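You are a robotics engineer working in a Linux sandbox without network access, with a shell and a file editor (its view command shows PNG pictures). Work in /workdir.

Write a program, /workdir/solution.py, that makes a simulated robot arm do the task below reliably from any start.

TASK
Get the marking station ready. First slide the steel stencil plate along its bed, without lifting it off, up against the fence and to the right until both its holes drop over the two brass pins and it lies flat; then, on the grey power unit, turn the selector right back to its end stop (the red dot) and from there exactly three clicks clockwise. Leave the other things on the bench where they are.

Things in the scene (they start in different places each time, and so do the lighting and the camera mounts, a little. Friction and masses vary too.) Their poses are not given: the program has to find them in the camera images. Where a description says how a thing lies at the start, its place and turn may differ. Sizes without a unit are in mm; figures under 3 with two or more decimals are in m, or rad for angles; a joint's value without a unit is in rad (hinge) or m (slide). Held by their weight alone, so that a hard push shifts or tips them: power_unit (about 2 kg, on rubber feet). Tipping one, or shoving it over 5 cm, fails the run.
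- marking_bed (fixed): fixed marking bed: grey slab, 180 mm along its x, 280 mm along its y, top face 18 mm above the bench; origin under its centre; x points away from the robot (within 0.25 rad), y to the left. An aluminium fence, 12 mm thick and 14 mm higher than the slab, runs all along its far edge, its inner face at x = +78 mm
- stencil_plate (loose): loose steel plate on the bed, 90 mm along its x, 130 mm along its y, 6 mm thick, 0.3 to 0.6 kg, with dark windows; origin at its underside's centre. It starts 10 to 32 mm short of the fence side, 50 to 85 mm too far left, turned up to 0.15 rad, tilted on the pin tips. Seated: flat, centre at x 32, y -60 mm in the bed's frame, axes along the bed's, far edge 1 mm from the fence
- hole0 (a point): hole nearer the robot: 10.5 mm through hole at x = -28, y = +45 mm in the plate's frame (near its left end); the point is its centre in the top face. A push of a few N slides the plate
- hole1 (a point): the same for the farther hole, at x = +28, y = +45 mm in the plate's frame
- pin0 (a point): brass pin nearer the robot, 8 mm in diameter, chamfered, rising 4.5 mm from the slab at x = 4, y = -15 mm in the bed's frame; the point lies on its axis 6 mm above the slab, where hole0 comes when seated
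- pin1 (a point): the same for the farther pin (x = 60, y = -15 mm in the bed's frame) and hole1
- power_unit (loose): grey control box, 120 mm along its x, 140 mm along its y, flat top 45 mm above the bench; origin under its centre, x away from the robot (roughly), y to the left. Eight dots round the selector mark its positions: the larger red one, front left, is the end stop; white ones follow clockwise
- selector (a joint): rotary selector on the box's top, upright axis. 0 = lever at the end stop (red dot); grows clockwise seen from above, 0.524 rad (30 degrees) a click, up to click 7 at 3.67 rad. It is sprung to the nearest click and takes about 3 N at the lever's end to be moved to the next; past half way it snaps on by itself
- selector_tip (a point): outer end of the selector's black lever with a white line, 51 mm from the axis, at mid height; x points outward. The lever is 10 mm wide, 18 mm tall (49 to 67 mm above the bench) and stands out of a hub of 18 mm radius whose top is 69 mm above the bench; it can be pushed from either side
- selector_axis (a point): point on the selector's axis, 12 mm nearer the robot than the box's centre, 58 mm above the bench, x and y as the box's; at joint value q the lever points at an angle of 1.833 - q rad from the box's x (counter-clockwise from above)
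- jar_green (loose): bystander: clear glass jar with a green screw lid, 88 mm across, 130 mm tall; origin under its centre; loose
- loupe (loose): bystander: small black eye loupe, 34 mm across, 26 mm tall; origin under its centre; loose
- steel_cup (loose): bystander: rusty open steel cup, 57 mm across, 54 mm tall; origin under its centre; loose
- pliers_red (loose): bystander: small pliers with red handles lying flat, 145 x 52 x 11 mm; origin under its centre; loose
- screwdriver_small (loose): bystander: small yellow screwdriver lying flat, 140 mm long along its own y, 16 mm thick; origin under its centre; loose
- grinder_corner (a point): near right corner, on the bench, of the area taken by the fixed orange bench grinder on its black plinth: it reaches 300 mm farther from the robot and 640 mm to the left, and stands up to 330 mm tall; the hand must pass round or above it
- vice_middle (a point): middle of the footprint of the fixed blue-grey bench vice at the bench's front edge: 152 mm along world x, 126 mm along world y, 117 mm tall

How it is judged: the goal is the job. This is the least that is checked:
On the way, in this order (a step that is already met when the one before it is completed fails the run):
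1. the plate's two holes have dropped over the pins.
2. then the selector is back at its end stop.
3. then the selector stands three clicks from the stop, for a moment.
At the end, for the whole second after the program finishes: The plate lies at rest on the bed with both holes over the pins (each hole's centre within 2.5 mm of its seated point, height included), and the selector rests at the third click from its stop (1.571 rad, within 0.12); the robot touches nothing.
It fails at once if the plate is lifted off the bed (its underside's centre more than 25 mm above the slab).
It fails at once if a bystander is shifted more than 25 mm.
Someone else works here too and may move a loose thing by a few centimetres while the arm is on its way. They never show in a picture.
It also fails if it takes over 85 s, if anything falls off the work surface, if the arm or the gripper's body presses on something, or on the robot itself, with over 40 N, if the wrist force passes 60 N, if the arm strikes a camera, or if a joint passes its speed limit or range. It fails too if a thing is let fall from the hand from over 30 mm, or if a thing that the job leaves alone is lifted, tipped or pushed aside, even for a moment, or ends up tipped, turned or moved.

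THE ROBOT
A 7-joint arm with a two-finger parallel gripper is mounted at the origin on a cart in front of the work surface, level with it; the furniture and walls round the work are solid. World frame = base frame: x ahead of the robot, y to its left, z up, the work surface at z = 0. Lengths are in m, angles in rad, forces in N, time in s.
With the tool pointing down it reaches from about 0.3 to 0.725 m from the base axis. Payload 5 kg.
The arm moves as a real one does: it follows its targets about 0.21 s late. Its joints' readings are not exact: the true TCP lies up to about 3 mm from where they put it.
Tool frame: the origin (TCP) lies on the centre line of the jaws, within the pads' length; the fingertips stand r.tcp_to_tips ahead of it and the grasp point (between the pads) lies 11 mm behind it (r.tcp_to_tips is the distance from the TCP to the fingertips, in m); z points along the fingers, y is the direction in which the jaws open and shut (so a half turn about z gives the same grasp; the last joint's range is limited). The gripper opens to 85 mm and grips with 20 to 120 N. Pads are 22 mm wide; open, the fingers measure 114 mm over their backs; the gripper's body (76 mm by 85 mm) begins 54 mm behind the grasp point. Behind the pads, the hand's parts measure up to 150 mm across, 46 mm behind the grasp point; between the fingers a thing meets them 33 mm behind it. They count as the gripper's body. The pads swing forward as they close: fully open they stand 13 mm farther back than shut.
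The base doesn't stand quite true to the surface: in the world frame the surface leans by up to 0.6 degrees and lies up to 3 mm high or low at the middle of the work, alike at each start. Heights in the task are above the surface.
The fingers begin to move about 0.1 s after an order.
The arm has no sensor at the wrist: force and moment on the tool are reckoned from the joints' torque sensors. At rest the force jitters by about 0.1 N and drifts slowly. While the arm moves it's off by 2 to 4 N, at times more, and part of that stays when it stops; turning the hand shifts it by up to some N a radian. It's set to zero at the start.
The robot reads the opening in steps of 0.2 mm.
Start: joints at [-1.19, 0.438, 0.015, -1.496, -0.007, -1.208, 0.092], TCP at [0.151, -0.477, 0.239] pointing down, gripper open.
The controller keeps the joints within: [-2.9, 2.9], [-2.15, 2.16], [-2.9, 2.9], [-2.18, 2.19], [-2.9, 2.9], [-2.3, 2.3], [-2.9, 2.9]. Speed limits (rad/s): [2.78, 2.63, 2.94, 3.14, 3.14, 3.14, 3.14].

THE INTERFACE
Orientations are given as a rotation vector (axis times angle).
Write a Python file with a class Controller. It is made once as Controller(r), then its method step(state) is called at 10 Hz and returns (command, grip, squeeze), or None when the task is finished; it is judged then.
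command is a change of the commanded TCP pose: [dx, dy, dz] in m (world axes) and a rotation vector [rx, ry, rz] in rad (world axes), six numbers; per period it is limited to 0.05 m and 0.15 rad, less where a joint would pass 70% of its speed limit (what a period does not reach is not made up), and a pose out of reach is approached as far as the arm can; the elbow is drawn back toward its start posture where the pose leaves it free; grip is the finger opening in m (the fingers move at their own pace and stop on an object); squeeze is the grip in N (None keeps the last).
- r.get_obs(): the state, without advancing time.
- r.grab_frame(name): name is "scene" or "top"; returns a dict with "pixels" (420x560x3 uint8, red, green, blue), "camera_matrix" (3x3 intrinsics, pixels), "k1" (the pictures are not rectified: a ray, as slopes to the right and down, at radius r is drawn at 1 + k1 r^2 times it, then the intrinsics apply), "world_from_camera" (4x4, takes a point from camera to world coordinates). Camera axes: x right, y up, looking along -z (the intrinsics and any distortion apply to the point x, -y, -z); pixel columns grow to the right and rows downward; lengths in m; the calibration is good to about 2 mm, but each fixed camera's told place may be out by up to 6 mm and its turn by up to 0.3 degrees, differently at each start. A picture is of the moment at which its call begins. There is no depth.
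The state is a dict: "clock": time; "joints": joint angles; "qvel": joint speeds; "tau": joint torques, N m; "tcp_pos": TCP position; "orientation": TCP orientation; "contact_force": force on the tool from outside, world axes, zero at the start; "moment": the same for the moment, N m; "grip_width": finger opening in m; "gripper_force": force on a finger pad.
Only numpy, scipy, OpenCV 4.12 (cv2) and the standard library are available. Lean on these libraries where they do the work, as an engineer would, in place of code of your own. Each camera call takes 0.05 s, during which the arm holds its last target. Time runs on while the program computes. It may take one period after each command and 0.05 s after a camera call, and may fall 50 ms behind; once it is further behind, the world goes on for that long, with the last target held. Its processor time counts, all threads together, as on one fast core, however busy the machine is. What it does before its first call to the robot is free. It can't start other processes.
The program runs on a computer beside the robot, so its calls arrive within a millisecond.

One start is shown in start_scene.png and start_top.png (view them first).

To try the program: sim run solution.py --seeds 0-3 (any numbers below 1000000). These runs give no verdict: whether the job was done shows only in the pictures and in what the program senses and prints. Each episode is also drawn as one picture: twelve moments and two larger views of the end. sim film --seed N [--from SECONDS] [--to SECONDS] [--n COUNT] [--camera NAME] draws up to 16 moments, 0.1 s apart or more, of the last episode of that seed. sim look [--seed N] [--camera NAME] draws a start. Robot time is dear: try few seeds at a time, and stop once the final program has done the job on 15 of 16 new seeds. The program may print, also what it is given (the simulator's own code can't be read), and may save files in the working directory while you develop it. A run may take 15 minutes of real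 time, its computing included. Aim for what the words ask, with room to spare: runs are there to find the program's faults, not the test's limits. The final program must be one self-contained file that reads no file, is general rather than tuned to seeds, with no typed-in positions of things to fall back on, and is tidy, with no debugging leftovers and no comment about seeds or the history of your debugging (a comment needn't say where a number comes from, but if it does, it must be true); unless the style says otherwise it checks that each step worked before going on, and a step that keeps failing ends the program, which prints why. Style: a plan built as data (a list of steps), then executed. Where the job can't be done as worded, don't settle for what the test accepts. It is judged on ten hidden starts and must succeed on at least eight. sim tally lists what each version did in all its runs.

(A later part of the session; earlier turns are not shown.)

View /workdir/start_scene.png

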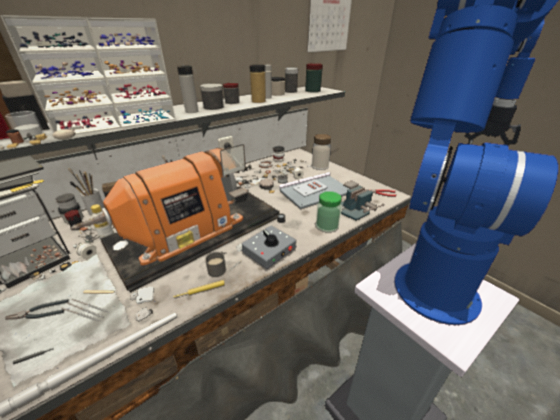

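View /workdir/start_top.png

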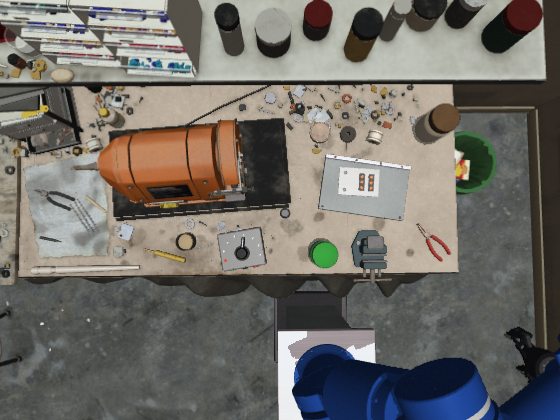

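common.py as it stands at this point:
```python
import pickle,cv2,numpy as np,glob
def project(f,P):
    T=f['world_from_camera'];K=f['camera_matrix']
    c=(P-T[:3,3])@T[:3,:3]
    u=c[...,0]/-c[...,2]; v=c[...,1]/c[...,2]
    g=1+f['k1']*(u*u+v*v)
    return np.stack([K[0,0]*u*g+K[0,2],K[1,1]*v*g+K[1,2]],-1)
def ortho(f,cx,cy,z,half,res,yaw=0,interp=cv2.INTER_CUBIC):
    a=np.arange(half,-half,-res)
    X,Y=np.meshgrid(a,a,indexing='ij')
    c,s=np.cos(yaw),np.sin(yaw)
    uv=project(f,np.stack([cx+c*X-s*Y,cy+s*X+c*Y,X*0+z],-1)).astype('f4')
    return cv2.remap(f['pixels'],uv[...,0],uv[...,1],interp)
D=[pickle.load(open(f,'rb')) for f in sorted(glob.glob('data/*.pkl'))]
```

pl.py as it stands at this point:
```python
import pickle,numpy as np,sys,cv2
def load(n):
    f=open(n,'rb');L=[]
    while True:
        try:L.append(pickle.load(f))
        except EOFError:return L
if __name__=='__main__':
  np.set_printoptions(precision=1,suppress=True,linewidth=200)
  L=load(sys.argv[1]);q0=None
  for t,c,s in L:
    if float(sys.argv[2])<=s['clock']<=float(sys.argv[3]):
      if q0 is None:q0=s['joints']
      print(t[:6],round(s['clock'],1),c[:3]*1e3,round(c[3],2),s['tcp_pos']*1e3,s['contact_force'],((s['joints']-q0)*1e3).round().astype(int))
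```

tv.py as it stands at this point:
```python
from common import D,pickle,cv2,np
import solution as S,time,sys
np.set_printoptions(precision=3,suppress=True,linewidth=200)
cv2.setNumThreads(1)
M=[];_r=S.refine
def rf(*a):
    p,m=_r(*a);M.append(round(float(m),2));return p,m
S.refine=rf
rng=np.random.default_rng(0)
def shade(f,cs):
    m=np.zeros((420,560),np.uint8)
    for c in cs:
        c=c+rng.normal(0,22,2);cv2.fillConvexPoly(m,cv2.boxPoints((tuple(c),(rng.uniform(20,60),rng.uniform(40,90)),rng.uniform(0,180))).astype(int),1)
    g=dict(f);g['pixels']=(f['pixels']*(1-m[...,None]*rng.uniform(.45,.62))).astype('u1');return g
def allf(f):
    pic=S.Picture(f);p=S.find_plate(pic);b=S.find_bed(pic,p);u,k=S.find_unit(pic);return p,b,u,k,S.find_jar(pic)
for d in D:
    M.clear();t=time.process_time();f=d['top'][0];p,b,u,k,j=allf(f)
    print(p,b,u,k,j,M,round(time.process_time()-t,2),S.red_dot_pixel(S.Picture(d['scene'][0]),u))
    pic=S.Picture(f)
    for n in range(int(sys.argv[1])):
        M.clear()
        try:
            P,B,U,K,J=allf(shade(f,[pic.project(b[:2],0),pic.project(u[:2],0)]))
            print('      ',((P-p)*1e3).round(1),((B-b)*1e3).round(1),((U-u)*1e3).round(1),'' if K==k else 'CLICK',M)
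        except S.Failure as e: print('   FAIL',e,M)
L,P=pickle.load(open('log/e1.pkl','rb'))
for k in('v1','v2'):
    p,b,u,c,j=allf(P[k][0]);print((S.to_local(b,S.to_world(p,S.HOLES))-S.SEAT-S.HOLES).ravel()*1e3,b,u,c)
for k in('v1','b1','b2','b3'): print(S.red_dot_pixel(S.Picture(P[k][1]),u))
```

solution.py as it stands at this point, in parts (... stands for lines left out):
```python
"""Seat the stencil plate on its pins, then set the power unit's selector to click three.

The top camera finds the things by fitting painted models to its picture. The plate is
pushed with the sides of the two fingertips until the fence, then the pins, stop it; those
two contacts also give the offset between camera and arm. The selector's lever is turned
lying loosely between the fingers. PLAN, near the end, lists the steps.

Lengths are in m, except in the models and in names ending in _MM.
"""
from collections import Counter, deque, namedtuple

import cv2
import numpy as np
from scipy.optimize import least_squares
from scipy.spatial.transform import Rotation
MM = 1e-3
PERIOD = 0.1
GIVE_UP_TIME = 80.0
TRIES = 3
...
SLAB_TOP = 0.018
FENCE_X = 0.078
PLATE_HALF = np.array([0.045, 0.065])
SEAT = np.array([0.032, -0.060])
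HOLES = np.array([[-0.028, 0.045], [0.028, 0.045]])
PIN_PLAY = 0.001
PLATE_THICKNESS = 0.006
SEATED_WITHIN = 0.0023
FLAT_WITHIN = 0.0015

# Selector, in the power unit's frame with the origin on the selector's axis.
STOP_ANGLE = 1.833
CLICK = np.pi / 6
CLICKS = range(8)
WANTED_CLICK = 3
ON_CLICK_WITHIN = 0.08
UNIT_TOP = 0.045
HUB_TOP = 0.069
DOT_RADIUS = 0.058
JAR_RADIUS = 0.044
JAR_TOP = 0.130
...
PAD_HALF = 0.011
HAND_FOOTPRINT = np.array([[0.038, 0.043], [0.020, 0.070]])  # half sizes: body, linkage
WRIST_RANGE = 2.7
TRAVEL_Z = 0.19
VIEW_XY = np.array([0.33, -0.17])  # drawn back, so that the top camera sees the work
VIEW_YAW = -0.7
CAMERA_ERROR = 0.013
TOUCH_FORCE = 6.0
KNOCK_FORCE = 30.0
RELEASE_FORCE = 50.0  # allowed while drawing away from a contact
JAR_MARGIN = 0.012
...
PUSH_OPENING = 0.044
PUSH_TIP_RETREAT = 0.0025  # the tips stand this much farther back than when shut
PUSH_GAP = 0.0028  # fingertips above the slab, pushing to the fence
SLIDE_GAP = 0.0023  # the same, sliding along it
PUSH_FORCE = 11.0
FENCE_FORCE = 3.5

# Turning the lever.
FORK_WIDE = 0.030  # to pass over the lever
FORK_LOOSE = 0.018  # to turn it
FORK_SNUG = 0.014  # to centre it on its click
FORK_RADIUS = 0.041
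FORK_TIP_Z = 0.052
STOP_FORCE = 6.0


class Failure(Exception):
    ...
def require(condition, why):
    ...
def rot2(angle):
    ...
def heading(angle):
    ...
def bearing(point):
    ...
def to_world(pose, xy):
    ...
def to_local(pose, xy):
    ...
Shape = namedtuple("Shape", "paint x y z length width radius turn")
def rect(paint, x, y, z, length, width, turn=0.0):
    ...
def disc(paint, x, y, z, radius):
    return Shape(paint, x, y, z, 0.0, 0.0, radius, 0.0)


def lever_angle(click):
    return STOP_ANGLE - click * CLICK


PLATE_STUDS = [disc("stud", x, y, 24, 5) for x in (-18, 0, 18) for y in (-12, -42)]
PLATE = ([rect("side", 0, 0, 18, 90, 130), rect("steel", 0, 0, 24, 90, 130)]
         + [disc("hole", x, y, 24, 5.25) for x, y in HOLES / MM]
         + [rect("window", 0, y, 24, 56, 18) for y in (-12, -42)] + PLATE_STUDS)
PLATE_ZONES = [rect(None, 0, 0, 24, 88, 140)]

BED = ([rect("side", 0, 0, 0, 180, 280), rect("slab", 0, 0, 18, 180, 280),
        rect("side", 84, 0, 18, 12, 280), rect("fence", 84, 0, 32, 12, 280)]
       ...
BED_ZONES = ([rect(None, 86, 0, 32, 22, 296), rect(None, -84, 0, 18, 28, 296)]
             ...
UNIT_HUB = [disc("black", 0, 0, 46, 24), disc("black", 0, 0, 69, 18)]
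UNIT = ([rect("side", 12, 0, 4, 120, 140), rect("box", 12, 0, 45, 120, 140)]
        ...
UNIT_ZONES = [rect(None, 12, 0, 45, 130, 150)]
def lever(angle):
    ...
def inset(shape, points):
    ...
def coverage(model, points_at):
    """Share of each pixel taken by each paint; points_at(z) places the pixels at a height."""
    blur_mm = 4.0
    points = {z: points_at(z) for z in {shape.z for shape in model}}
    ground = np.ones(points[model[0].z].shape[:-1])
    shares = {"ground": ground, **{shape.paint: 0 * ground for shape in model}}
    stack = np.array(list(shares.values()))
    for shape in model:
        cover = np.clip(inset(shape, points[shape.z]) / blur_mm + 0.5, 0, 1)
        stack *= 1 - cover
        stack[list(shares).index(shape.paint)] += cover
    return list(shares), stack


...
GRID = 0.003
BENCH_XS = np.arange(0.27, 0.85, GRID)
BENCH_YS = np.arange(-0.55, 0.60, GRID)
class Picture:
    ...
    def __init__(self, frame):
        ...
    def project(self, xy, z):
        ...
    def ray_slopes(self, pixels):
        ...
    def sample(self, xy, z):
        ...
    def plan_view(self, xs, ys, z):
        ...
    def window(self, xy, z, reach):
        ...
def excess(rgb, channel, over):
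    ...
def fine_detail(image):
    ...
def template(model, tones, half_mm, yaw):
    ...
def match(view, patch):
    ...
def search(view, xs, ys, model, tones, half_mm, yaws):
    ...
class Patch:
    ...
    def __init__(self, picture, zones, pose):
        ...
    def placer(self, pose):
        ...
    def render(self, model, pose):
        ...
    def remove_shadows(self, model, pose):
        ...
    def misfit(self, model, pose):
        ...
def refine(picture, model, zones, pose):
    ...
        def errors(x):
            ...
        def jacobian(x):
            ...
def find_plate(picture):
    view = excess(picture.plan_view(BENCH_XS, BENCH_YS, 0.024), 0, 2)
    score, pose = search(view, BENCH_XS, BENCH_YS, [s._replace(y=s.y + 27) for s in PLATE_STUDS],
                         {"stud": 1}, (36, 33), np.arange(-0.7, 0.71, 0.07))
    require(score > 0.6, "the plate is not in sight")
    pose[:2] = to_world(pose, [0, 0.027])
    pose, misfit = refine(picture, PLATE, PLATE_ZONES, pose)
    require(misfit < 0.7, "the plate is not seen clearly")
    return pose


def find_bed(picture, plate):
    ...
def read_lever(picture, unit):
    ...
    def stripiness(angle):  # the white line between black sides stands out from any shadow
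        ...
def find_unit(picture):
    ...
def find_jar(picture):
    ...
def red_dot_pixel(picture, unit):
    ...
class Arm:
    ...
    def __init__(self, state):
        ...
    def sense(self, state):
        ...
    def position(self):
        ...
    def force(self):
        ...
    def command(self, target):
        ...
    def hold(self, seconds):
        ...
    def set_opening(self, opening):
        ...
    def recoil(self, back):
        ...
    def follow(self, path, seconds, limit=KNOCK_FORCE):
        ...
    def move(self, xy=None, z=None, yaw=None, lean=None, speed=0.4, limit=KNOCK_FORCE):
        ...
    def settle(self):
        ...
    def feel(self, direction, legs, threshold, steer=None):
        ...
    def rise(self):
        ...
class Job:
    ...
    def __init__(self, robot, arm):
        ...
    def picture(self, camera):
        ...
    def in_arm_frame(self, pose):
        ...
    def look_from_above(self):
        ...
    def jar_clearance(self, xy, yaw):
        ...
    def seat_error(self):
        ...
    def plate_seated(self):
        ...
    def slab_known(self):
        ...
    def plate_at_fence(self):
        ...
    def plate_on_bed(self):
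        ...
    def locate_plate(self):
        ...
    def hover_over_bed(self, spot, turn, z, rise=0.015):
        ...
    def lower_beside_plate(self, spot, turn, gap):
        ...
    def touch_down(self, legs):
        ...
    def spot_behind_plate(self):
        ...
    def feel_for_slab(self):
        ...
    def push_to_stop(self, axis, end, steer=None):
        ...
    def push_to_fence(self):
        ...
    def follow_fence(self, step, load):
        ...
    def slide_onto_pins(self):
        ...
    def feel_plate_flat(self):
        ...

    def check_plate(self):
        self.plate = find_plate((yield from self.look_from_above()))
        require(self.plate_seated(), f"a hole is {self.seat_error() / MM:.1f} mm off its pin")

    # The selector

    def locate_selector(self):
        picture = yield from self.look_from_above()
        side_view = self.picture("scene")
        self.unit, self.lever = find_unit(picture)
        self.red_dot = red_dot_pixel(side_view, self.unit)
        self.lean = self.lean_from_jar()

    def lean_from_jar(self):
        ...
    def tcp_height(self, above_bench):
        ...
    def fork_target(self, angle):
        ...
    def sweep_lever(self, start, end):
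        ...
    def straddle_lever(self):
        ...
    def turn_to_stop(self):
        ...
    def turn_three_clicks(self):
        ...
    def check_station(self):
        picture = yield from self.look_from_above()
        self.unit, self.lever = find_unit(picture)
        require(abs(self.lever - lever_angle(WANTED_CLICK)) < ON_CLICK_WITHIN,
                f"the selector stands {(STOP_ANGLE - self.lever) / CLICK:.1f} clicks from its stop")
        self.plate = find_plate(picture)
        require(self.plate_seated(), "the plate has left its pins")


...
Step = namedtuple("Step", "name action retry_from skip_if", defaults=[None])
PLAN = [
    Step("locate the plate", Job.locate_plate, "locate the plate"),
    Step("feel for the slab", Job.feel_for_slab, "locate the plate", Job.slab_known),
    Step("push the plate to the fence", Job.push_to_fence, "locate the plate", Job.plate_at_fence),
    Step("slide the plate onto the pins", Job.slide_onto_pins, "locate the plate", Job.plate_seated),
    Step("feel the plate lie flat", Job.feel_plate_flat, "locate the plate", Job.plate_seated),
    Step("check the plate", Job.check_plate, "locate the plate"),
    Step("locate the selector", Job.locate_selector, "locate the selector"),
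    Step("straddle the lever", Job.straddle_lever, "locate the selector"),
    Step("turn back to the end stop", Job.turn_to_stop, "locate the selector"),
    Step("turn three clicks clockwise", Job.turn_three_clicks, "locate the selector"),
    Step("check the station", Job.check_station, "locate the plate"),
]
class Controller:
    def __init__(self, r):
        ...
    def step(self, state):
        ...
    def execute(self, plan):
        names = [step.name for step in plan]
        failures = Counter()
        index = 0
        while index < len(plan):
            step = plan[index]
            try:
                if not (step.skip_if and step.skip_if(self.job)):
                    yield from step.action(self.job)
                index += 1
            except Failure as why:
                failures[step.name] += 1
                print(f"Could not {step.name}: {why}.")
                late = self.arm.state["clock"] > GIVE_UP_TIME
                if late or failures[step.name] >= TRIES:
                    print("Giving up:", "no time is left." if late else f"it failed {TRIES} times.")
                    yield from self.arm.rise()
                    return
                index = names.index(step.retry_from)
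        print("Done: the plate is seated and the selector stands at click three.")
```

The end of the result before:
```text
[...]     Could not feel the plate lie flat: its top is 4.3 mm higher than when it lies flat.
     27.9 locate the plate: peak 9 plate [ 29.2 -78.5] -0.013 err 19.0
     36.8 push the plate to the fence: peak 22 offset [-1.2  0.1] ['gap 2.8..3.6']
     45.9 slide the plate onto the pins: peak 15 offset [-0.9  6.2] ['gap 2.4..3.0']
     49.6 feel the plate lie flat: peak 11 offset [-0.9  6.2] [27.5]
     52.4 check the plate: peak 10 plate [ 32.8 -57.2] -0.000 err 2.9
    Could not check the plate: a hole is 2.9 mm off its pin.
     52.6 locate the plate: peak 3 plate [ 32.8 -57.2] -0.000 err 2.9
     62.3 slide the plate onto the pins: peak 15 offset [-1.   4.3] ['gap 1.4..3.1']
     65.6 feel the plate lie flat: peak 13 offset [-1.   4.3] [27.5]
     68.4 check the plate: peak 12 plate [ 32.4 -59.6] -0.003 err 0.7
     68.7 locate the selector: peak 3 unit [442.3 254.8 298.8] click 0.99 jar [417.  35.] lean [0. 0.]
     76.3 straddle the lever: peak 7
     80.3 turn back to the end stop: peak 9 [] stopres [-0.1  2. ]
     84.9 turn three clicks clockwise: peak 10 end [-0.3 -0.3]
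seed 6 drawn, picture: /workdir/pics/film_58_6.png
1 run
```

```bash
cd /workdir; cat > tb.py <<'E'
from common import *
from pl import load
import solution as S
np.set_printoptions(precision=1,suppress=True)
F=[(load(n)[0][2],[f for t,c,f in load(n) if c=='top'][-1]) for n in sorted(glob.glob('log/*.p'))]
base=S.PLATE[:4]
for w in (-12,-11,-10,-9):
    M=base+[S.rect("window",0,y,24,56,18) for y in (w,w-30)]+[S.disc("stud",x,y,24,5) for x in(-18,0,18) for y in (w,w-30)]
    R=[]
    for f0,f in F:
        p0=S.Picture(f0);b=S.find_bed(p0,S.find_plate(p0));p=S.Picture(f);q,m=S.refine(p,M,S.PLATE_ZONES,S.find_plate(p));R.append([*S.to_local(b,q[:2])*1e3,m*100])
    R=np.array(R);print(w,R.mean(0),R[:,1])
E
python3 tb.py; python3 pl.py log/b592_143.pkl 40 49.4|cut -c1-76|awk 'NR%2'
```

```text
-12 [ 31.9 -59.5  18. ] [-58.2 -60.1 -59.4 -59.7 -59.8 -59.5 -59.6 -59.5 -59.1 -59.6 -59.6]
-11 [ 31.9 -60.4  14.6] [-59.3 -61.  -60.4 -60.6 -60.8 -60.5 -60.6 -60.4 -60.1 -60.4 -60.5]
-10 [ 32.  -61.2  13. ] [-60.1 -61.9 -61.1 -61.3 -61.6 -61.3 -61.4 -61.2 -60.9 -61.2 -61.2]
-9 [ 32.  -62.1  14.5] [-60.9 -62.8 -61.9 -62.2 -62.5 -62.2 -62.3 -62.1 -61.8 -62.1 -62. ]
turn b 40.1 [451.9 225.9  60.7] -1.15 [451.8 225.5  61. ] [0.3 1.5 1. ] [0 0
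turn b 40.3 [452.9 226.4  60.7] -1.13 [452.1 225.6  61.1] [-0. -0.  0.] [ 1 
turn b 40.5 [454.7 227.3  60.7] -1.08 [452.8 226.2  61.2] [-3.2 -3.  -3.9] [
turn b 40.7 [457.2 228.7  60.7] -1.0 [456.  228.   61.2] [ 0.2 -3.   0.4] [ 
turn b 40.9 [460.2 230.9  60.7] -0.91 [458.1 229.5  61.3] [-0.6 -1.8 -1.8] [
turn b 41.1 [463.6 233.8  60.7] -0.81 [461.7 232.   61.7] [ 0.6 -0.8 -1.9] [
turn b 41.3 [467.  237.5  60.7] -0.68 [465.3 235.   61.5] [ 3.2  0.9 -0.1] [
turn b 41.5 [470.3 242.1  60.7] -0.55 [468.6 238.6  61.4] [2.2 0.4 0. ] [ -6
turn b 41.7 [473.  247.5  60.7] -0.4 [470.9 242.6  61.2] [-1.7 -3.1  0.4] [ 
turn b 41.9 [475.1 253.7  60.7] -0.24 [473.7 248.2  61.1] [-1.3 -2.6  1.3] [
turn b 42.1 [476.1 260.4  60.7] -0.07 [476.2 254.7  61.3] [1.5 0.5 0.8] [-10
turn b 42.3 [476.  267.4  60.7] 0.1 [477.4 261.5  61.3] [ 4.2  0.  -0.2] [-1
turn b 42.5 [474.7 274.5  60.7] 0.27 [476.9 267.3  61.2] [ 5.  -5.7  0.9] [ 
turn b 42.7 [472.1 281.2  60.7] 0.45 [475.8 274.9  61.2] [ 4.5 -1.6  0.7] [ 
turn b 42.9 [468.4 287.4  60.7] 0.63 [473.6 282.5  61.1] [4.9 0.9 0.3] [ -13
turn b 43.1 [463.8 292.8  60.7] 0.8 [471.1 289.3  61.2] [ 5.5 -4.3 -0.3] [ -
turn b 43.3 [458.4 297.2  60.7] 0.97 [467.6 295.   60. ] [ 7.9 -0.6  3.2] [ 
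turn b 43.5 [452.6 300.5  60.7] 1.13 [461.2 298.9  57.4] [7.9 1.6 0.4] [ -13
turn b 43.7 [446.7 302.7  60.7] 1.29 [455.2 300.7  57.1] [ 5.   3.2 -0.8] [ 
turn b 43.9 [441.  303.9  60.7] 1.43 [450.7 300.7  58. ] [13.  5. -3.] [ -13
turn b 44.1 [435.7 304.4  60.7] 1.56 [444.8 300.8  58.1] [11.9  6.3 -0.7] [ 
turn b 44.3 [430.9 304.1  60.7] 1.68 [439.4 301.4  58.3] [ 7.   4.1 -1.2] [ 
turn b 44.5 [426.9 303.5  60.7] 1.78 [434.3 301.8  58.2] [ 5.1  3.6 -0.2] [ 
turn b 44.7 [423.6 302.7  60.7] 1.86 [429.  304.5  58.1] [ 7.7  2.6 -0.8] [ 
turn b 44.9 [421.3 301.9  60.7] 1.92 [426.6 304.1  58.3] [8.7 5.4 0.4] [ -10
turn b 45.1 [419.9 301.4  60.7] 1.95 [423.9 303.9  58.2] [9.2 7.3 0. ] [  -9
turn b 45.3 [419.4 301.2  60.7] 1.97 [420.5 301.   59.7] [ 4.7  3.  -1.4] [ 
turn b 45.5 [419.4 301.2  60.7] 1.97 [418.4 299.5  60.6] [5.5 4.6 1.2] [  -6
turn b 45.7 [419.4 301.2  60.7] 1.97 [418.5 299.7  62.1] [4.5 4.  0.3] [  -4
turn b 45.9 [419.4 301.2  60.7] 1.97 [419.8 300.9  64.1] [ 2.1  1.3 -2. ] [ 
turn b 46.1 [418.8 300.9  60.7] 1.97 [419.9 301.1  62.3] [2.4 3.  0.1] [  -1
turn b 46.3 [417.7 300.4  60.7] 1.97 [418.8 300.6  61.2] [ 2.6  4.1 -0. ] [ 
turn b 46.5 [416.6 300.   60.7] 1.97 [417.6 299.9  61.3] [ 2.2  2.3 -0.5] [ 
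turn b 46.7 [415.5 299.5  60.7] 1.97 [416.6 299.3  61.2] [ 3.   2.4 -0.1] [ 
turn b 46.9 [414.4 299.   60.7] 1.97 [415.6 298.9  61.2] [ 4.6  2.4 -0.5] [ 
turn b 47.1 [413.3 298.5  60.7] 1.97 [414.7 298.9  61.2] [ 4.9  2.5 -0.3] [ 
turn b 47.3 [412.2 298.   60.7] 1.97 [413.5 298.4  61.2] [ 4.7  2.1 -1.1] [ 
turn b 47.5 [411.1 297.5  60.7] 1.97 [412.3 297.7  61.2] [ 4.5  2.5 -0.1] [ 
turn b 47.7 [410.  297.   60.7] 1.97 [411.3 297.3  61.2] [ 4.3  3.2 -0.3] [ 
turn b 47.9 [408.9 296.6  60.7] 1.97 [410.3 296.9  61.3] [ 5.1  4.  -0.4] [ 
turn b 48.1 [407.8 296.1  60.7] 1.97 [409.5 296.7  61.4] [ 5.8  4.5 -0.6] [ 
turn b 48.3 [406.7 295.6  60.7] 1.97 [408.7 296.5  61.6] [ 4.9  4.  -1.2] [ 
turn b 48.5 [405.6 295.1  60.7] 1.97 [408.1 296.5  61.8] [ 6.4  4.5 -0.7] [ 
turn b 48.7 [404.5 294.6  60.7] 1.97 [407.1 296.1  61.7] [9.4 7.6 3.5] [  10
turn b 48.9 [410.1 297.1  60.7] 1.97 [406.5 295.5  61.2] [12.1 12.5  9.2] [ 
turn b 49.1 [415.3 299.4  60.7] 1.97 [409.  296.9  59.6] [3.5 3.7 0.5] [  10
turn b 49.3 [418.6 300.8  60.7] 1.97 [413.9 300.6  60.6] [ 3.7  3.  -1.1] [
```

```bash
cd /workdir; python3 - <<'E'
s=open('solution.py').read()
def rep(a,b):
    global s
    assert s.count(a)==1,a
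    s=s.replace(a,b)
s=s.replace("(-12, -42)","(-10, -40)")
rep("s._replace(y=s.y + 27)","s._replace(y=s.y + 25)");rep("[0, 0.027]","[0, 0.025]")
rep("FORK_LOOSE = 0.018","FORK_LOOSE = 0.020")
rep("SEATED_WITHIN = 0.0023","SEATED_WITHIN = 0.0024")
rep('''        print("Done: the plate is seated and the selector stands at click three.")''','''        print(f"Done: the plate lies flat with its holes within {self.job.seat_error() / MM:.1f} mm "
              f"of the pins, and the selector stands {self.job.clicks():.2f} clicks from its stop.")''')
rep("{(STOP_ANGLE - self.lever) / CLICK:.1f}","{self.clicks():.1f}")
rep("    def locate_selector(self):","    def clicks(self):\n        return (STOP_ANGLE - self.lever) / CLICK\n\n    def locate_selector(self):")
rep("""    shares = {"ground": ground, **{shape.paint: 0 * ground for shape in model}}
    stack = np.array(list(shares.values()))
""","""    shares = np.zeros((len(paints),) + points[model[0].z].shape[:-1])
    shares[0] = 1
""")
rep("    ground = np.ones(points[model[0].z].shape[:-1])\n",'    paints = ["ground", *dict.fromkeys(shape.paint for shape in model)]\n')
rep("""        stack *= 1 - cover
        stack[list(shares).index(shape.paint)] += cover
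    return list(shares), stack""","""        shares *= 1 - cover
        shares[paints.index(shape.paint)] += cover
    return paints, shares""")
rep("except in the models and in names ending in _MM","except in the painted models and in names ending in _mm")
open('solution.py','w').write(s)
E
sed -n 1,85p solution.py; sed -n '/^class Arm/,$p' solution.py; python3 tv.py 0 2>&1 | head -3
```

```text
"""Seat the stencil plate on its pins, then set the power unit's selector to click three.

The top camera finds the things by fitting painted models to its picture. The plate is
pushed with the sides of the two fingertips until the fence, then the pins, stop it; those
two contacts also give the offset between camera and arm. The selector's lever is turned
lying loosely between the fingers. PLAN, near the end, lists the steps.

Lengths are in m, except in the painted models and in names ending in _mm.
"""
from collections import Counter, deque, namedtuple

import cv2
import numpy as np
from scipy.optimize import least_squares
from scipy.spatial.transform import Rotation

MM = 1e-3
PERIOD = 0.1
GIVE_UP_TIME = 80.0
TRIES = 3

# Bed and plate, in the bed's frame.
SLAB_TOP = 0.018
FENCE_X = 0.078
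PLATE_HALF = np.array([0.045, 0.065])
SEAT = np.array([0.032, -0.060])
HOLES = np.array([[-0.028, 0.045], [0.028, 0.045]])
PIN_PLAY = 0.001
PLATE_THICKNESS = 0.006
SEATED_WITHIN = 0.0024
FLAT_WITHIN = 0.0015

# Selector, in the power unit's frame with the origin on the selector's axis.
STOP_ANGLE = 1.833
CLICK = np.pi / 6
CLICKS = range(8)
WANTED_CLICK = 3
ON_CLICK_WITHIN = 0.08
UNIT_TOP = 0.045
HUB_TOP = 0.069
DOT_RADIUS = 0.058

JAR_RADIUS = 0.044
JAR_TOP = 0.130

# Hand and arm.
PAD_HALF = 0.011
HAND_FOOTPRINT = np.array([[0.038, 0.043], [0.020, 0.070]])  # half sizes: body, linkage
WRIST_RANGE = 2.7
TRAVEL_Z = 0.19
VIEW_XY = np.array([0.33, -0.17])  # drawn back, so that the top camera sees the work
VIEW_YAW = -0.7
CAMERA_ERROR = 0.013
TOUCH_FORCE = 6.0
KNOCK_FORCE = 30.0
RELEASE_FORCE = 50.0  # allowed while drawing away from a contact
JAR_MARGIN = 0.012

# Pushing the plate.
PUSH_OPENING = 0.044
PUSH_TIP_RETREAT = 0.0025  # the tips stand this much farther back than when shut
PUSH_GAP = 0.0028  # fingertips above the slab, pushing to the fence
SLIDE_GAP = 0.0023  # the same, sliding along it
PUSH_FORCE = 11.0
FENCE_FORCE = 3.5

# Turning the lever.
FORK_WIDE = 0.030  # to pass over the lever
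FORK_LOOSE = 0.020  # to turn it
FORK_SNUG = 0.014  # to centre it on its click
FORK_RADIUS = 0.041
FORK_TIP_Z = 0.052
STOP_FORCE = 6.0


class Failure(Exception):
    """A step did not work; the message says why."""


def require(condition, why):
    if not condition:
        raise Failure(why)


def rot2(angle):
class Arm:
    """Motions of the downward hand, as generators that yield one command a period.

    The target is (x, y, z, yaw, lean about world x, lean about world y).
    """

    def __init__(self, state):
        self.recent_forces = deque(maxlen=7)
        self.sense(state)
        self.orientation = Rotation.from_rotvec(state["orientation"])
        tool_x = self.orientation.apply([1, 0, 0])
        self.target = np.r_[state["tcp_pos"], bearing(tool_x), 0, 0]
        self.opening = PUSH_OPENING

    def sense(self, state):
        self.state = state
        self.recent_forces.append(self.force)

    @property
    def position(self):
        return np.array(self.state["tcp_pos"])

    @property
    def force(self):
        return np.array(self.state["contact_force"])

    def command(self, target):
        orientation = (Rotation.from_rotvec([*target[4:], 0])
                       * Rotation.from_euler("xz", [np.pi, target[3]]))
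        change = np.r_[target[:3] - self.target[:3], (orientation * self.orientation.inv()).as_rotvec()]
        self.target, self.orientation = np.array(target), orientation
        return change, self.opening, 40.0

    def hold(self, seconds):
        for _ in range(round(seconds / PERIOD)):
            yield self.command(self.target)

    def set_opening(self, opening):
        self.opening = opening
        yield from self.hold(0.5)

    def recoil(self, back):
        """Take the target from within an obstacle to where the hand is, plus `back`."""
        yield self.command(np.r_[self.position + back, self.target[3:]])

    def follow(self, path, seconds, limit=KNOCK_FORCE):
        """Run smoothly along path(0..1), stopping at a force over the limit."""
        count = int(seconds / PERIOD) + 2
        for t in np.arange(1, count + 1) / count:
            yield self.command(path(t * t * (3 - 2 * t)))
            force = np.linalg.norm(self.force)
            if force > limit:
                yield from self.recoil(0.003 * self.force / force)
                raise Failure(f"the hand met something unexpected ({force:.0f} N)")

    def move(self, xy=None, z=None, yaw=None, lean=None, speed=0.4, limit=KNOCK_FORCE):
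        """Move straight, at the given top speed; what is not given stays as it is."""
        start, goal = self.target.copy(), self.target.copy()
        for index, value in ((slice(0, 2), xy), (2, z), (3, yaw), (slice(4, 6), lean)):
            if value is not None:
                goal[index] = value
        way = goal - start
        if not way.any():
            return
        wrist_turn = way[3] - (bearing(goal) - bearing(start))
        turn = max(np.linalg.norm(way[3:]), abs(wrist_turn))
        seconds = 1.5 * max(np.linalg.norm(way[:3]) / speed, turn / 1.3)
        yield from self.follow(lambda t: start + t * way, seconds, limit)

    def settle(self):
        yield from self.hold(0.4)
        error = np.linalg.norm(self.position - self.target[:3])
        if error > 0.012:
            yield from self.recoil(0)
            raise Failure(f"the hand is {error / MM:.0f} mm short of its target")

    def feel(self, direction, legs, threshold, steer=None):
        """Go along (distance, speed) legs until something pushes back, then ease off.

        steer(step, load) may add a correction to each step. Returns the hand's position
        at the contact, or None if there was none.
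        """
        direction = np.asarray(direction) / np.linalg.norm(direction)
        free, load = np.median(self.recent_forces, axis=0), np.zeros(3)
        steps = [speed * PERIOD for distance, speed in legs
                 for _ in range(round(distance / (speed * PERIOD)))]
        for step in steps + [0, 0]:
            shift = step * direction + (steer(step, load) if steer else 0)
            yield self.command(self.target + np.r_[shift, 0, 0, 0])
            load = self.force - free
            if -load @ direction > threshold or np.linalg.norm(load) > KNOCK_FORCE:
                contact = self.position
                lead = (self.target[:3] - contact) @ direction
                yield self.command(self.target - np.r_[(lead + 0.002) * direction, 0, 0, 0])
                return contact
        return None

    def rise(self):
        """Go straight up to the travelling height."""
        if self.target[2] < TRAVEL_Z - MM:
            yield from self.move(z=TRAVEL_Z, speed=0.3, limit=RELEASE_FORCE)


# ---------------------------------------------------------------------------- the job

class Job:
    """What is known of the scene, and the steps. A step raises Failure if it did not work."""

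    def __init__(self, robot, arm):
        self.robot, self.arm = robot, arm
        self.bed = self.plate = self.unit = self.jar = None  # as the top camera sees them
        self.lever = self.red_dot = None
        self.offset = np.zeros(2)  # arm coordinates minus camera coordinates
        self.slab_z = None  # height of the TCP with the fingertips on the slab
        self.flat = False  # whether the plate was felt to lie flat
        self.lean = np.zeros(2)

    def picture(self, camera):
        return Picture(self.robot.grab_frame(camera))

    def in_arm_frame(self, pose):
        return pose + np.r_[self.offset, 0]

    def look_from_above(self):
        yield from self.arm.rise()
        if np.linalg.norm(self.arm.target[:2] - VIEW_XY) > MM:
            yield from self.arm.move(VIEW_XY, TRAVEL_Z, VIEW_YAW, lean=0)
        yield from self.arm.hold(0.2)
        picture = self.picture("top")
        jar = find_jar(picture)
        if jar is not None:
            self.jar = jar
        return picture

    def jar_clearance(self, xy, yaw):
        """The gap, in plan, between the jar and the hand at this place."""
        if self.jar is None:
            return np.inf
        jar = np.abs(to_local(np.r_[xy, yaw], self.jar + self.offset))
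        return np.linalg.norm((jar - HAND_FOOTPRINT).clip(0), axis=1).min() - JAR_RADIUS

    # The plate

    def seat_error(self):
        holes = to_local(self.bed, to_world(self.plate, HOLES))
        return np.linalg.norm(holes - (SEAT + HOLES), axis=1).max()

    def plate_seated(self):
        return self.flat and self.seat_error() < SEATED_WITHIN

    def slab_known(self):
        return self.slab_z is not None

    def plate_at_fence(self):
        corners = to_local(self.bed, to_world(self.plate, PLATE_HALF * [[1, 1], [1, -1]]))
        return self.plate_seated() or corners[:, 0].min() > FENCE_X - 0.0015

    def plate_on_bed(self):
        return to_local(self.bed, self.plate[:2])

    def locate_plate(self):
        picture = yield from self.look_from_above()
        self.plate = find_plate(picture)
        if self.bed is None:
            bed = find_bed(picture, self.plate)
            require(np.all(np.abs(to_local(bed, self.plate[:2])) < [0.06, 0.11]),
                    "the plate is not seen on the bed")
            self.bed = bed

    def hover_over_bed(self, spot, turn, z, rise=0.015):
        """Bring the fingers to a spot and a turn in the bed's frame, crossing over `rise` higher."""
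        arm = self.arm
        arm.opening = PUSH_OPENING
        yield from arm.move(z=max(arm.target[2], z + rise), speed=0.15)
        yield from arm.move(to_world(self.in_arm_frame(self.bed), spot), yaw=self.bed[2] + turn)
        yield from arm.move(z=z, speed=0.25)
        yield from arm.settle()

    def lower_beside_plate(self, spot, turn, gap):
        yield from self.hover_over_bed(spot, turn, self.slab_z + gap + 0.014)
        contact = yield from self.arm.feel([0, 0, -1], [(0.014, 0.010)], TOUCH_FORCE)
        require(contact is None, "the fingers came down on something above the slab")

    def touch_down(self, legs):
        """Lower the fingers until they touch; returns the TCP's height there."""
        # Slanting outward keeps shoulder and elbow turning one way, so they do not stick and slip.
        contact = yield from self.arm.feel([*0.3 * heading(self.bed[2]), -1], legs, TOUCH_FORCE)
        require(contact is not None, "the fingers found nothing beneath them")
        return contact[2]

    def spot_behind_plate(self):
        """Well behind it, in case it gets moved; nearer only to keep clear of the jar."""
        x, y = self.plate_on_bed()
        nearest = x - PLATE_HALF[0] - PAD_HALF - CAMERA_ERROR - 0.004
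        spots = [(sx, y + dy) for sx in (min(-0.082, nearest), nearest) for dy in (0, -0.02)]
        bed = self.in_arm_frame(self.bed)
        return max(spots, key=lambda s: min(self.jar_clearance(to_world(bed, s), bed[2]), JAR_MARGIN))

    def feel_for_slab(self):
        x, y = self.spot_behind_plate()
        if x < -0.085:  # no slab is free behind the plate, so feel beside it
            x, y = -0.06, y - np.copysign(0.125, y)
        expected = SLAB_TOP + self.robot.tcp_to_tips - PUSH_TIP_RETREAT
        yield from self.hover_over_bed([x - 0.005, y], 0.0, expected + 0.018)
        height = yield from self.touch_down([(0.012, 0.010), (0.016, 0.005)])
        require(height < expected + 0.005, "the fingers came down on something above the slab")
        self.slab_z = height
        yield from self.arm.move(z=self.slab_z + PUSH_GAP, limit=RELEASE_FORCE)
        yield from self.arm.hold(0.5)

    def push_to_stop(self, axis, end, steer=None):
        """Push along an axis of the bed's frame until the plate stops, then draw back.

        The hand should stop at `end` on that axis. Returns by how much it misses that,
        or None if the plate met no stop.
        """
        arm, bed = self.arm, self.in_arm_frame(self.bed)
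        way = end - to_local(bed, arm.target[:2])[axis]
        distance, direction = abs(way), np.sign(way) * rot2(bed[2])[:, axis]
        legs = [(distance - CAMERA_ERROR, 0.020), (2 * CAMERA_ERROR + 0.002, 0.008)]
        contact = yield from arm.feel([*direction, 0], legs, PUSH_FORCE, steer)
        # Up as well as back: a level retreat would dip the fingertips on to the slab.
        yield from arm.move(arm.target[:2] - 0.007 * direction, self.slab_z + 0.014, speed=0.05,
                            limit=RELEASE_FORCE)
        if contact is None:
            return None
        miss = to_local(bed, contact[:2])[axis] - end
        if abs(miss) < CAMERA_ERROR:
            self.offset += miss * rot2(bed[2])[:, axis]
        return miss

    def push_to_fence(self):
        spot = self.spot_behind_plate()
        start = np.r_[to_world(self.in_arm_frame(self.bed), spot), self.slab_z + PUSH_GAP]
        if np.linalg.norm(self.arm.target[:3] - start) > 0.006:
            yield from self.lower_beside_plate(spot, 0.0, PUSH_GAP)
        miss = yield from self.push_to_stop(0, FENCE_X - 2 * PLATE_HALF[0] - PAD_HALF)
        if miss is None:
            self.slab_z = None  # the fingers may have passed over the plate
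            raise Failure("the plate did not come up against the fence")
        require(miss > -CAMERA_ERROR, f"the plate stuck {-miss / MM:.0f} mm short of the fence")

    def follow_fence(self, step, load):
        """A correction that holds the plate lightly to the fence and the tips at their height."""
        to_fence = heading(self.bed[2])
        slant = 0.05 * np.clip((FENCE_FORCE + load[:2] @ to_fence) / 3.0, -1, 1)
        # A joint that reverses sticks for about 3 mm. The trim frees it sooner, and
        # fades with the error so that the hand does not then overshoot.
        height = self.slab_z + SLIDE_GAP
        error = np.clip(height - self.arm.position[2], -0.002, 0.002)
        trim = self.arm.target[2] - height
        new_trim = np.clip(trim + 0.25 * error, min(error, 0), max(error, 0))
        return np.r_[slant * step * to_fence, new_trim - trim]

    def slide_onto_pins(self):
        y = self.plate_on_bed()[1]
        side = 1 if y > SEAT[1] else -1  # a plate that has passed the pins is brought back
        reach = PLATE_HALF[1] + PAD_HALF
        run_up = np.clip(0.132 - (side * y + reach), CAMERA_ERROR + 0.002, 0.045)
        lead = 0.015 * side  # the farther finger goes ahead, which turns the pushed end to the fence
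        yield from self.lower_beside_plate([SEAT[0] - 0.003, y + side * (reach + run_up)],
                                           -np.pi / 2 - lead, SLIDE_GAP)
        miss = yield from self.push_to_stop(1, SEAT[1] + side * (reach - PIN_PLAY), self.follow_fence)
        require(miss is not None, "the pins did not catch the plate")
        require(side * miss < CAMERA_ERROR, f"the plate stuck {abs(miss) / MM:.0f} mm short of the pins")

    def feel_plate_flat(self):
        """From above, a plate that hangs on the pins' chamfers looks seated; touch tells."""
        top = self.slab_z + PLATE_THICKNESS
        yield from self.hover_over_bed(SEAT + [-0.005, 0.050], -np.pi / 2, top + 0.011, rise=0.0)
        height = yield from self.touch_down([(0.004, 0.010), (0.011, 0.005)])
        self.flat = abs(height - top) < FLAT_WITHIN
        require(self.flat, f"its top is {(height - top) / MM:.1f} mm higher than when it lies flat")

    def check_plate(self):
        self.plate = find_plate((yield from self.look_from_above()))
        require(self.plate_seated(), f"a hole is {self.seat_error() / MM:.1f} mm off its pin")

    # The selector

    def clicks(self):
        return (STOP_ANGLE - self.lever) / CLICK

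    def locate_selector(self):
        picture = yield from self.look_from_above()
        side_view = self.picture("scene")
        self.unit, self.lever = find_unit(picture)
        self.red_dot = red_dot_pixel(side_view, self.unit)
        self.lean = self.lean_from_jar()

    def lean_from_jar(self):
        """The lean, if any, that keeps the hand's wide parts off the jar all round the dial."""
        angles = np.linspace(min(self.lever, lever_angle(WANTED_CLICK)), STOP_ANGLE, 20)
        lack = JAR_MARGIN - min(self.jar_clearance(t[:2], t[3]) for t in map(self.fork_target, angles))
        if lack <= 0:
            return np.zeros(2)
        away = self.unit[:2] - self.jar
        return min(lack / 0.06, 0.2) * rot2(np.pi / 2) @ away / np.linalg.norm(away)

    def tcp_height(self, above_bench):
        """The TCP's z with the nearly shut fingertips at this height, going by the slab."""
        return self.slab_z + PUSH_TIP_RETREAT + above_bench - SLAB_TOP

    def fork_target(self, angle):
        """The hand's target that has a lever at this angle midway between the pads."""
        unit = self.in_arm_frame(self.unit)
        xy = to_world(unit, FORK_RADIUS * heading(angle))
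        yaw = np.clip(unit[2] + angle, bearing(xy) - WRIST_RANGE, bearing(xy) + WRIST_RANGE)
        dip = PAD_HALF * np.linalg.norm(self.lean)
        return np.r_[xy, self.tcp_height(FORK_TIP_Z + dip), yaw, self.lean]

    def sweep_lever(self, start, end):
        yield from self.arm.follow(lambda t: self.fork_target(start + t * (end - start)),
                                   0.5 + 1.5 * abs(end - start))

    def straddle_lever(self):
        arm = self.arm
        arm.opening = FORK_WIDE
        target = self.fork_target(self.lever)
        hover_z = self.tcp_height(HUB_TOP + 0.007)
        yield from arm.move(target[:2], yaw=target[3], lean=self.lean)
        yield from arm.move(z=hover_z + 0.012, speed=0.25)
        yield from arm.settle()
        if self.red_dot is not None:
            dot = red_dot_pixel(self.picture("scene"), self.unit)
            require(dot is not None and np.linalg.norm(dot - self.red_dot) < 1.3,
                    "the power unit has been moved")
        legs = [(0.012, 0.030), (hover_z - target[2], 0.010)]
        contact = yield from arm.feel([0, 0, -1], legs, TOUCH_FORCE)
        require(contact is None, "the fingers came down on the selector")
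        yield from arm.set_opening(FORK_LOOSE)

    def turn_to_stop(self):
        yield from self.sweep_lever(self.lever, STOP_ANGLE - 0.02)
        yield from self.arm.hold(0.7)
        onward = heading(self.unit[2] + STOP_ANGLE + np.pi / 2)
        contact = yield from self.arm.feel([*onward, 0], [(0.020, 0.006)], STOP_FORCE)
        require(contact is not None, "the selector's end stop was not felt")
        yield from self.arm.move(self.fork_target(STOP_ANGLE)[:2], speed=0.04)

    def turn_three_clicks(self):
        # The lever can stall between clicks, so the jaws finish the turn with the arm at rest.
        yield from self.sweep_lever(STOP_ANGLE, lever_angle(WANTED_CLICK))
        yield from self.arm.hold(0.8)
        yield from self.arm.settle()
        yield from self.arm.set_opening(FORK_SNUG)
        yield from self.arm.set_opening(FORK_WIDE)

    def check_station(self):
        picture = yield from self.look_from_above()
        self.unit, self.lever = find_unit(picture)
        require(abs(self.lever - lever_angle(WANTED_CLICK)) < ON_CLICK_WITHIN,
                f"the selector stands {self.clicks():.1f} clicks from its stop")
        self.plate = find_plate(picture)
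        require(self.plate_seated(), "the plate has left its pins")


# A step is passed over if `skip_if` holds; after a failure the plan resumes at `retry_from`.
Step = namedtuple("Step", "name action retry_from skip_if", defaults=[None])

PLAN = [
    Step("locate the plate", Job.locate_plate, "locate the plate"),
    Step("feel for the slab", Job.feel_for_slab, "locate the plate", Job.slab_known),
    Step("push the plate to the fence", Job.push_to_fence, "locate the plate", Job.plate_at_fence),
    Step("slide the plate onto the pins", Job.slide_onto_pins, "locate the plate", Job.plate_seated),
    Step("feel the plate lie flat", Job.feel_plate_flat, "locate the plate", Job.plate_seated),
    Step("check the plate", Job.check_plate, "locate the plate"),
    Step("locate the selector", Job.locate_selector, "locate the selector"),
    Step("straddle the lever", Job.straddle_lever, "locate the selector"),
    Step("turn back to the end stop", Job.turn_to_stop, "locate the selector"),
    Step("turn three clicks clockwise", Job.turn_three_clicks, "locate the selector"),
    Step("check the station", Job.check_station, "locate the plate"),
]


class Controller:
    def __init__(self, r):
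        cv2.setNumThreads(1)
        self.arm = Arm(r.get_obs())
        self.job = Job(r, self.arm)
        self.commands = self.execute(PLAN)

    def step(self, state):
        self.arm.sense(state)
        return next(self.commands, None)

    def execute(self, plan):
        names = [step.name for step in plan]
        failures = Counter()
        index = 0
        while index < len(plan):
            step = plan[index]
            try:
                if not (step.skip_if and step.skip_if(self.job)):
                    yield from step.action(self.job)
                index += 1
            except Failure as why:
                failures[step.name] += 1
                print(f"Could not {step.name}: {why}.")
                late = self.arm.state["clock"] > GIVE_UP_TIME
                if late or failures[step.name] >= TRIES:
                    print("Giving up:", "no time is left." if late else f"it failed {TRIES} times.")
                    yield from self.arm.rise()
                    return
                index = names.index(step.retry_from)
        print(f"Done: the plate lies flat with its holes within {self.job.seat_error() / MM:.1f} mm "
              f"of the pins, and the selector stands {self.job.clicks():.2f} clicks from its stop.")
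[ 0.614 -0.245  0.238] [ 0.61  -0.235  0.097] [0.433 0.276 0.178] 1.3139513774519136 [0.393 0.053] [0.13, 0.33, 0.39, 0.34] 0.56 [252.79  251.017]
[ 0.669 -0.123  0.146] [ 0.655 -0.129  0.237] [0.408 0.181 0.021] -0.7795440310417068 [0.429 0.029] [0.15, 0.4, 0.43, 0.37] 0.52 [290.388 240.386]
[ 0.605 -0.115 -0.052] [ 0.602 -0.13  -0.1  ] [0.419 0.317 0.509] -1.3285926535897932 [0.42  0.056] [0.14, 0.51, 0.4, 0.35] 0.55 [249.04  261.427]
```

```bash
cd /workdir; python3 - <<'E'
s=open('solution.py').read()
a="""        self.unit, self.lever = find_unit(picture)
        self.red_dot = red_dot_pixel(side_view, self.unit)
"""
assert a in s
s=s.replace(a,"""        unit, self.lever = find_unit(picture)
        # The side view watches for a move during the approach, unless two looks from above agree.
        unmoved = self.unit is not None and np.linalg.norm(unit[:2] - self.unit[:2]) < 0.003
        self.unit, self.red_dot = unit, None if unmoved else red_dot_pixel(side_view, unit)
""")
open('solution.py','w').write(s)
E
cat solution.py > peek.py; cat >> peek.py <<'E'
class Controller:
    def __init__(s,r):
        p=Picture(r.grab_frame('top'));pl=find_plate(p);b=find_bed(p,pl);u,k=find_unit(p);j=find_jar(p)
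        print('P',(to_local(b,pl[:2])*1e3).round(),round(pl[2]-b[2],2),'bed',b.round(3),'jar-unit',round(np.linalg.norm(j-u[:2]),3),'click',round((STOP_ANGLE-k)/CLICK),round(u[2],2))
    def step(s,st): return None
E
sim run peek.py --seeds 12-35 | grep -E '^seed.*ran|  P ' | cut -c1-110| paste - - | sed 's/ran ([^)]*)//'
```

```text
seed 12: 	    P [17. 21.] -0.02 bed [ 0.65  -0.082  0.232] jar-unit 0.267 click 5 0.11
seed 13: 	    P [17.  9.] 0.12 bed [ 0.624 -0.09  -0.065] jar-unit 0.204 click 6 -0.18
seed 14: 	    P [21. 22.] -0.02 bed [ 0.602 -0.134 -0.181] jar-unit 0.197 click 5 0.08
seed 15: 	    P [17. 19.] -0.09 bed [ 0.619 -0.2    0.045] jar-unit 0.145 click 6 0.17
seed 16: 	    P [ 15. -11.] 0.11 bed [ 0.625 -0.184 -0.074] jar-unit 0.178 click 2 0.03
seed 17: 	    P [14. -1.] 0.06 bed [ 0.613 -0.136  0.119] jar-unit 0.176 click 3 -0.43
seed 18: 	    P [ 3. -6.] -0.11 bed [ 0.647 -0.16  -0.075] jar-unit 0.146 click 6 0.09
seed 19: 	    P [8. 3.] 0.11 bed [ 0.648 -0.135  0.252] jar-unit 0.252 click 3 -0.01
seed 20: 	    P [15. 24.] -0.09 bed [ 0.608 -0.137 -0.204] jar-unit 0.209 click 7 -0.06
seed 21: 	    P [15. 23.] -0.12 bed [ 0.621 -0.179 -0.206] jar-unit 0.288 click 7 0.32
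seed 22: 	    P [21. 10.] 0.05 bed [ 0.619 -0.159  0.026] jar-unit 0.216 click 3 0.01
seed 23: 	    P [14. -5.] -0.07 bed [ 0.604 -0.142 -0.225] jar-unit 0.181 click 2 0.3
seed 24: 	    P [23. -3.] 0.13 bed [ 0.612 -0.16  -0.215] jar-unit 0.319 click 2 -0.05
seed 25: 	    P [ 4. -6.] -0.1 bed [ 0.606 -0.175  0.193] jar-unit 0.172 click 6 -0.27
seed 26: 	    P [11. -1.] -0.14 bed [ 0.623 -0.158  0.205] jar-unit 0.231 click 5 0.47
seed 27: 	    P [21. 17.] -0.09 bed [ 0.606 -0.141 -0.084] jar-unit 0.354 click 6 -0.2
seed 28: 	    P [23.  4.] -0.09 bed [ 0.643 -0.028  0.188] jar-unit 0.275 click 5 0.11
seed 29: 	    P [5. 8.] 0.07 bed [ 0.643 -0.067 -0.012] jar-unit 0.203 click 4 0.35
seed 30: 	    P [14.  0.] -0.13 bed [ 0.598 -0.145 -0.185] jar-unit 0.207 click 5 -0.25
seed 31: 	    P [21. -0.] 0.06 bed [ 0.666 -0.078 -0.229] jar-unit 0.241 click 3 0.4
seed 32: 	    P [ 9. 15.] 0.1 bed [ 0.6   -0.137  0.009] jar-unit 0.209 click 2 0.48
seed 33: 	    P [ 9. -5.] -0.05 bed [ 0.626 -0.242  0.195] jar-unit 0.166 click 1 0.29
seed 34: 	    P [16. 11.] -0.02 bed [ 0.636 -0.114 -0.057] jar-unit 0.222 click 5 -0.12
seed 35: 	    P [ 4. 23.] 0.1 bed [ 0.594 -0.246 -0.054] jar-unit 0.196 click 4 0.28
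```

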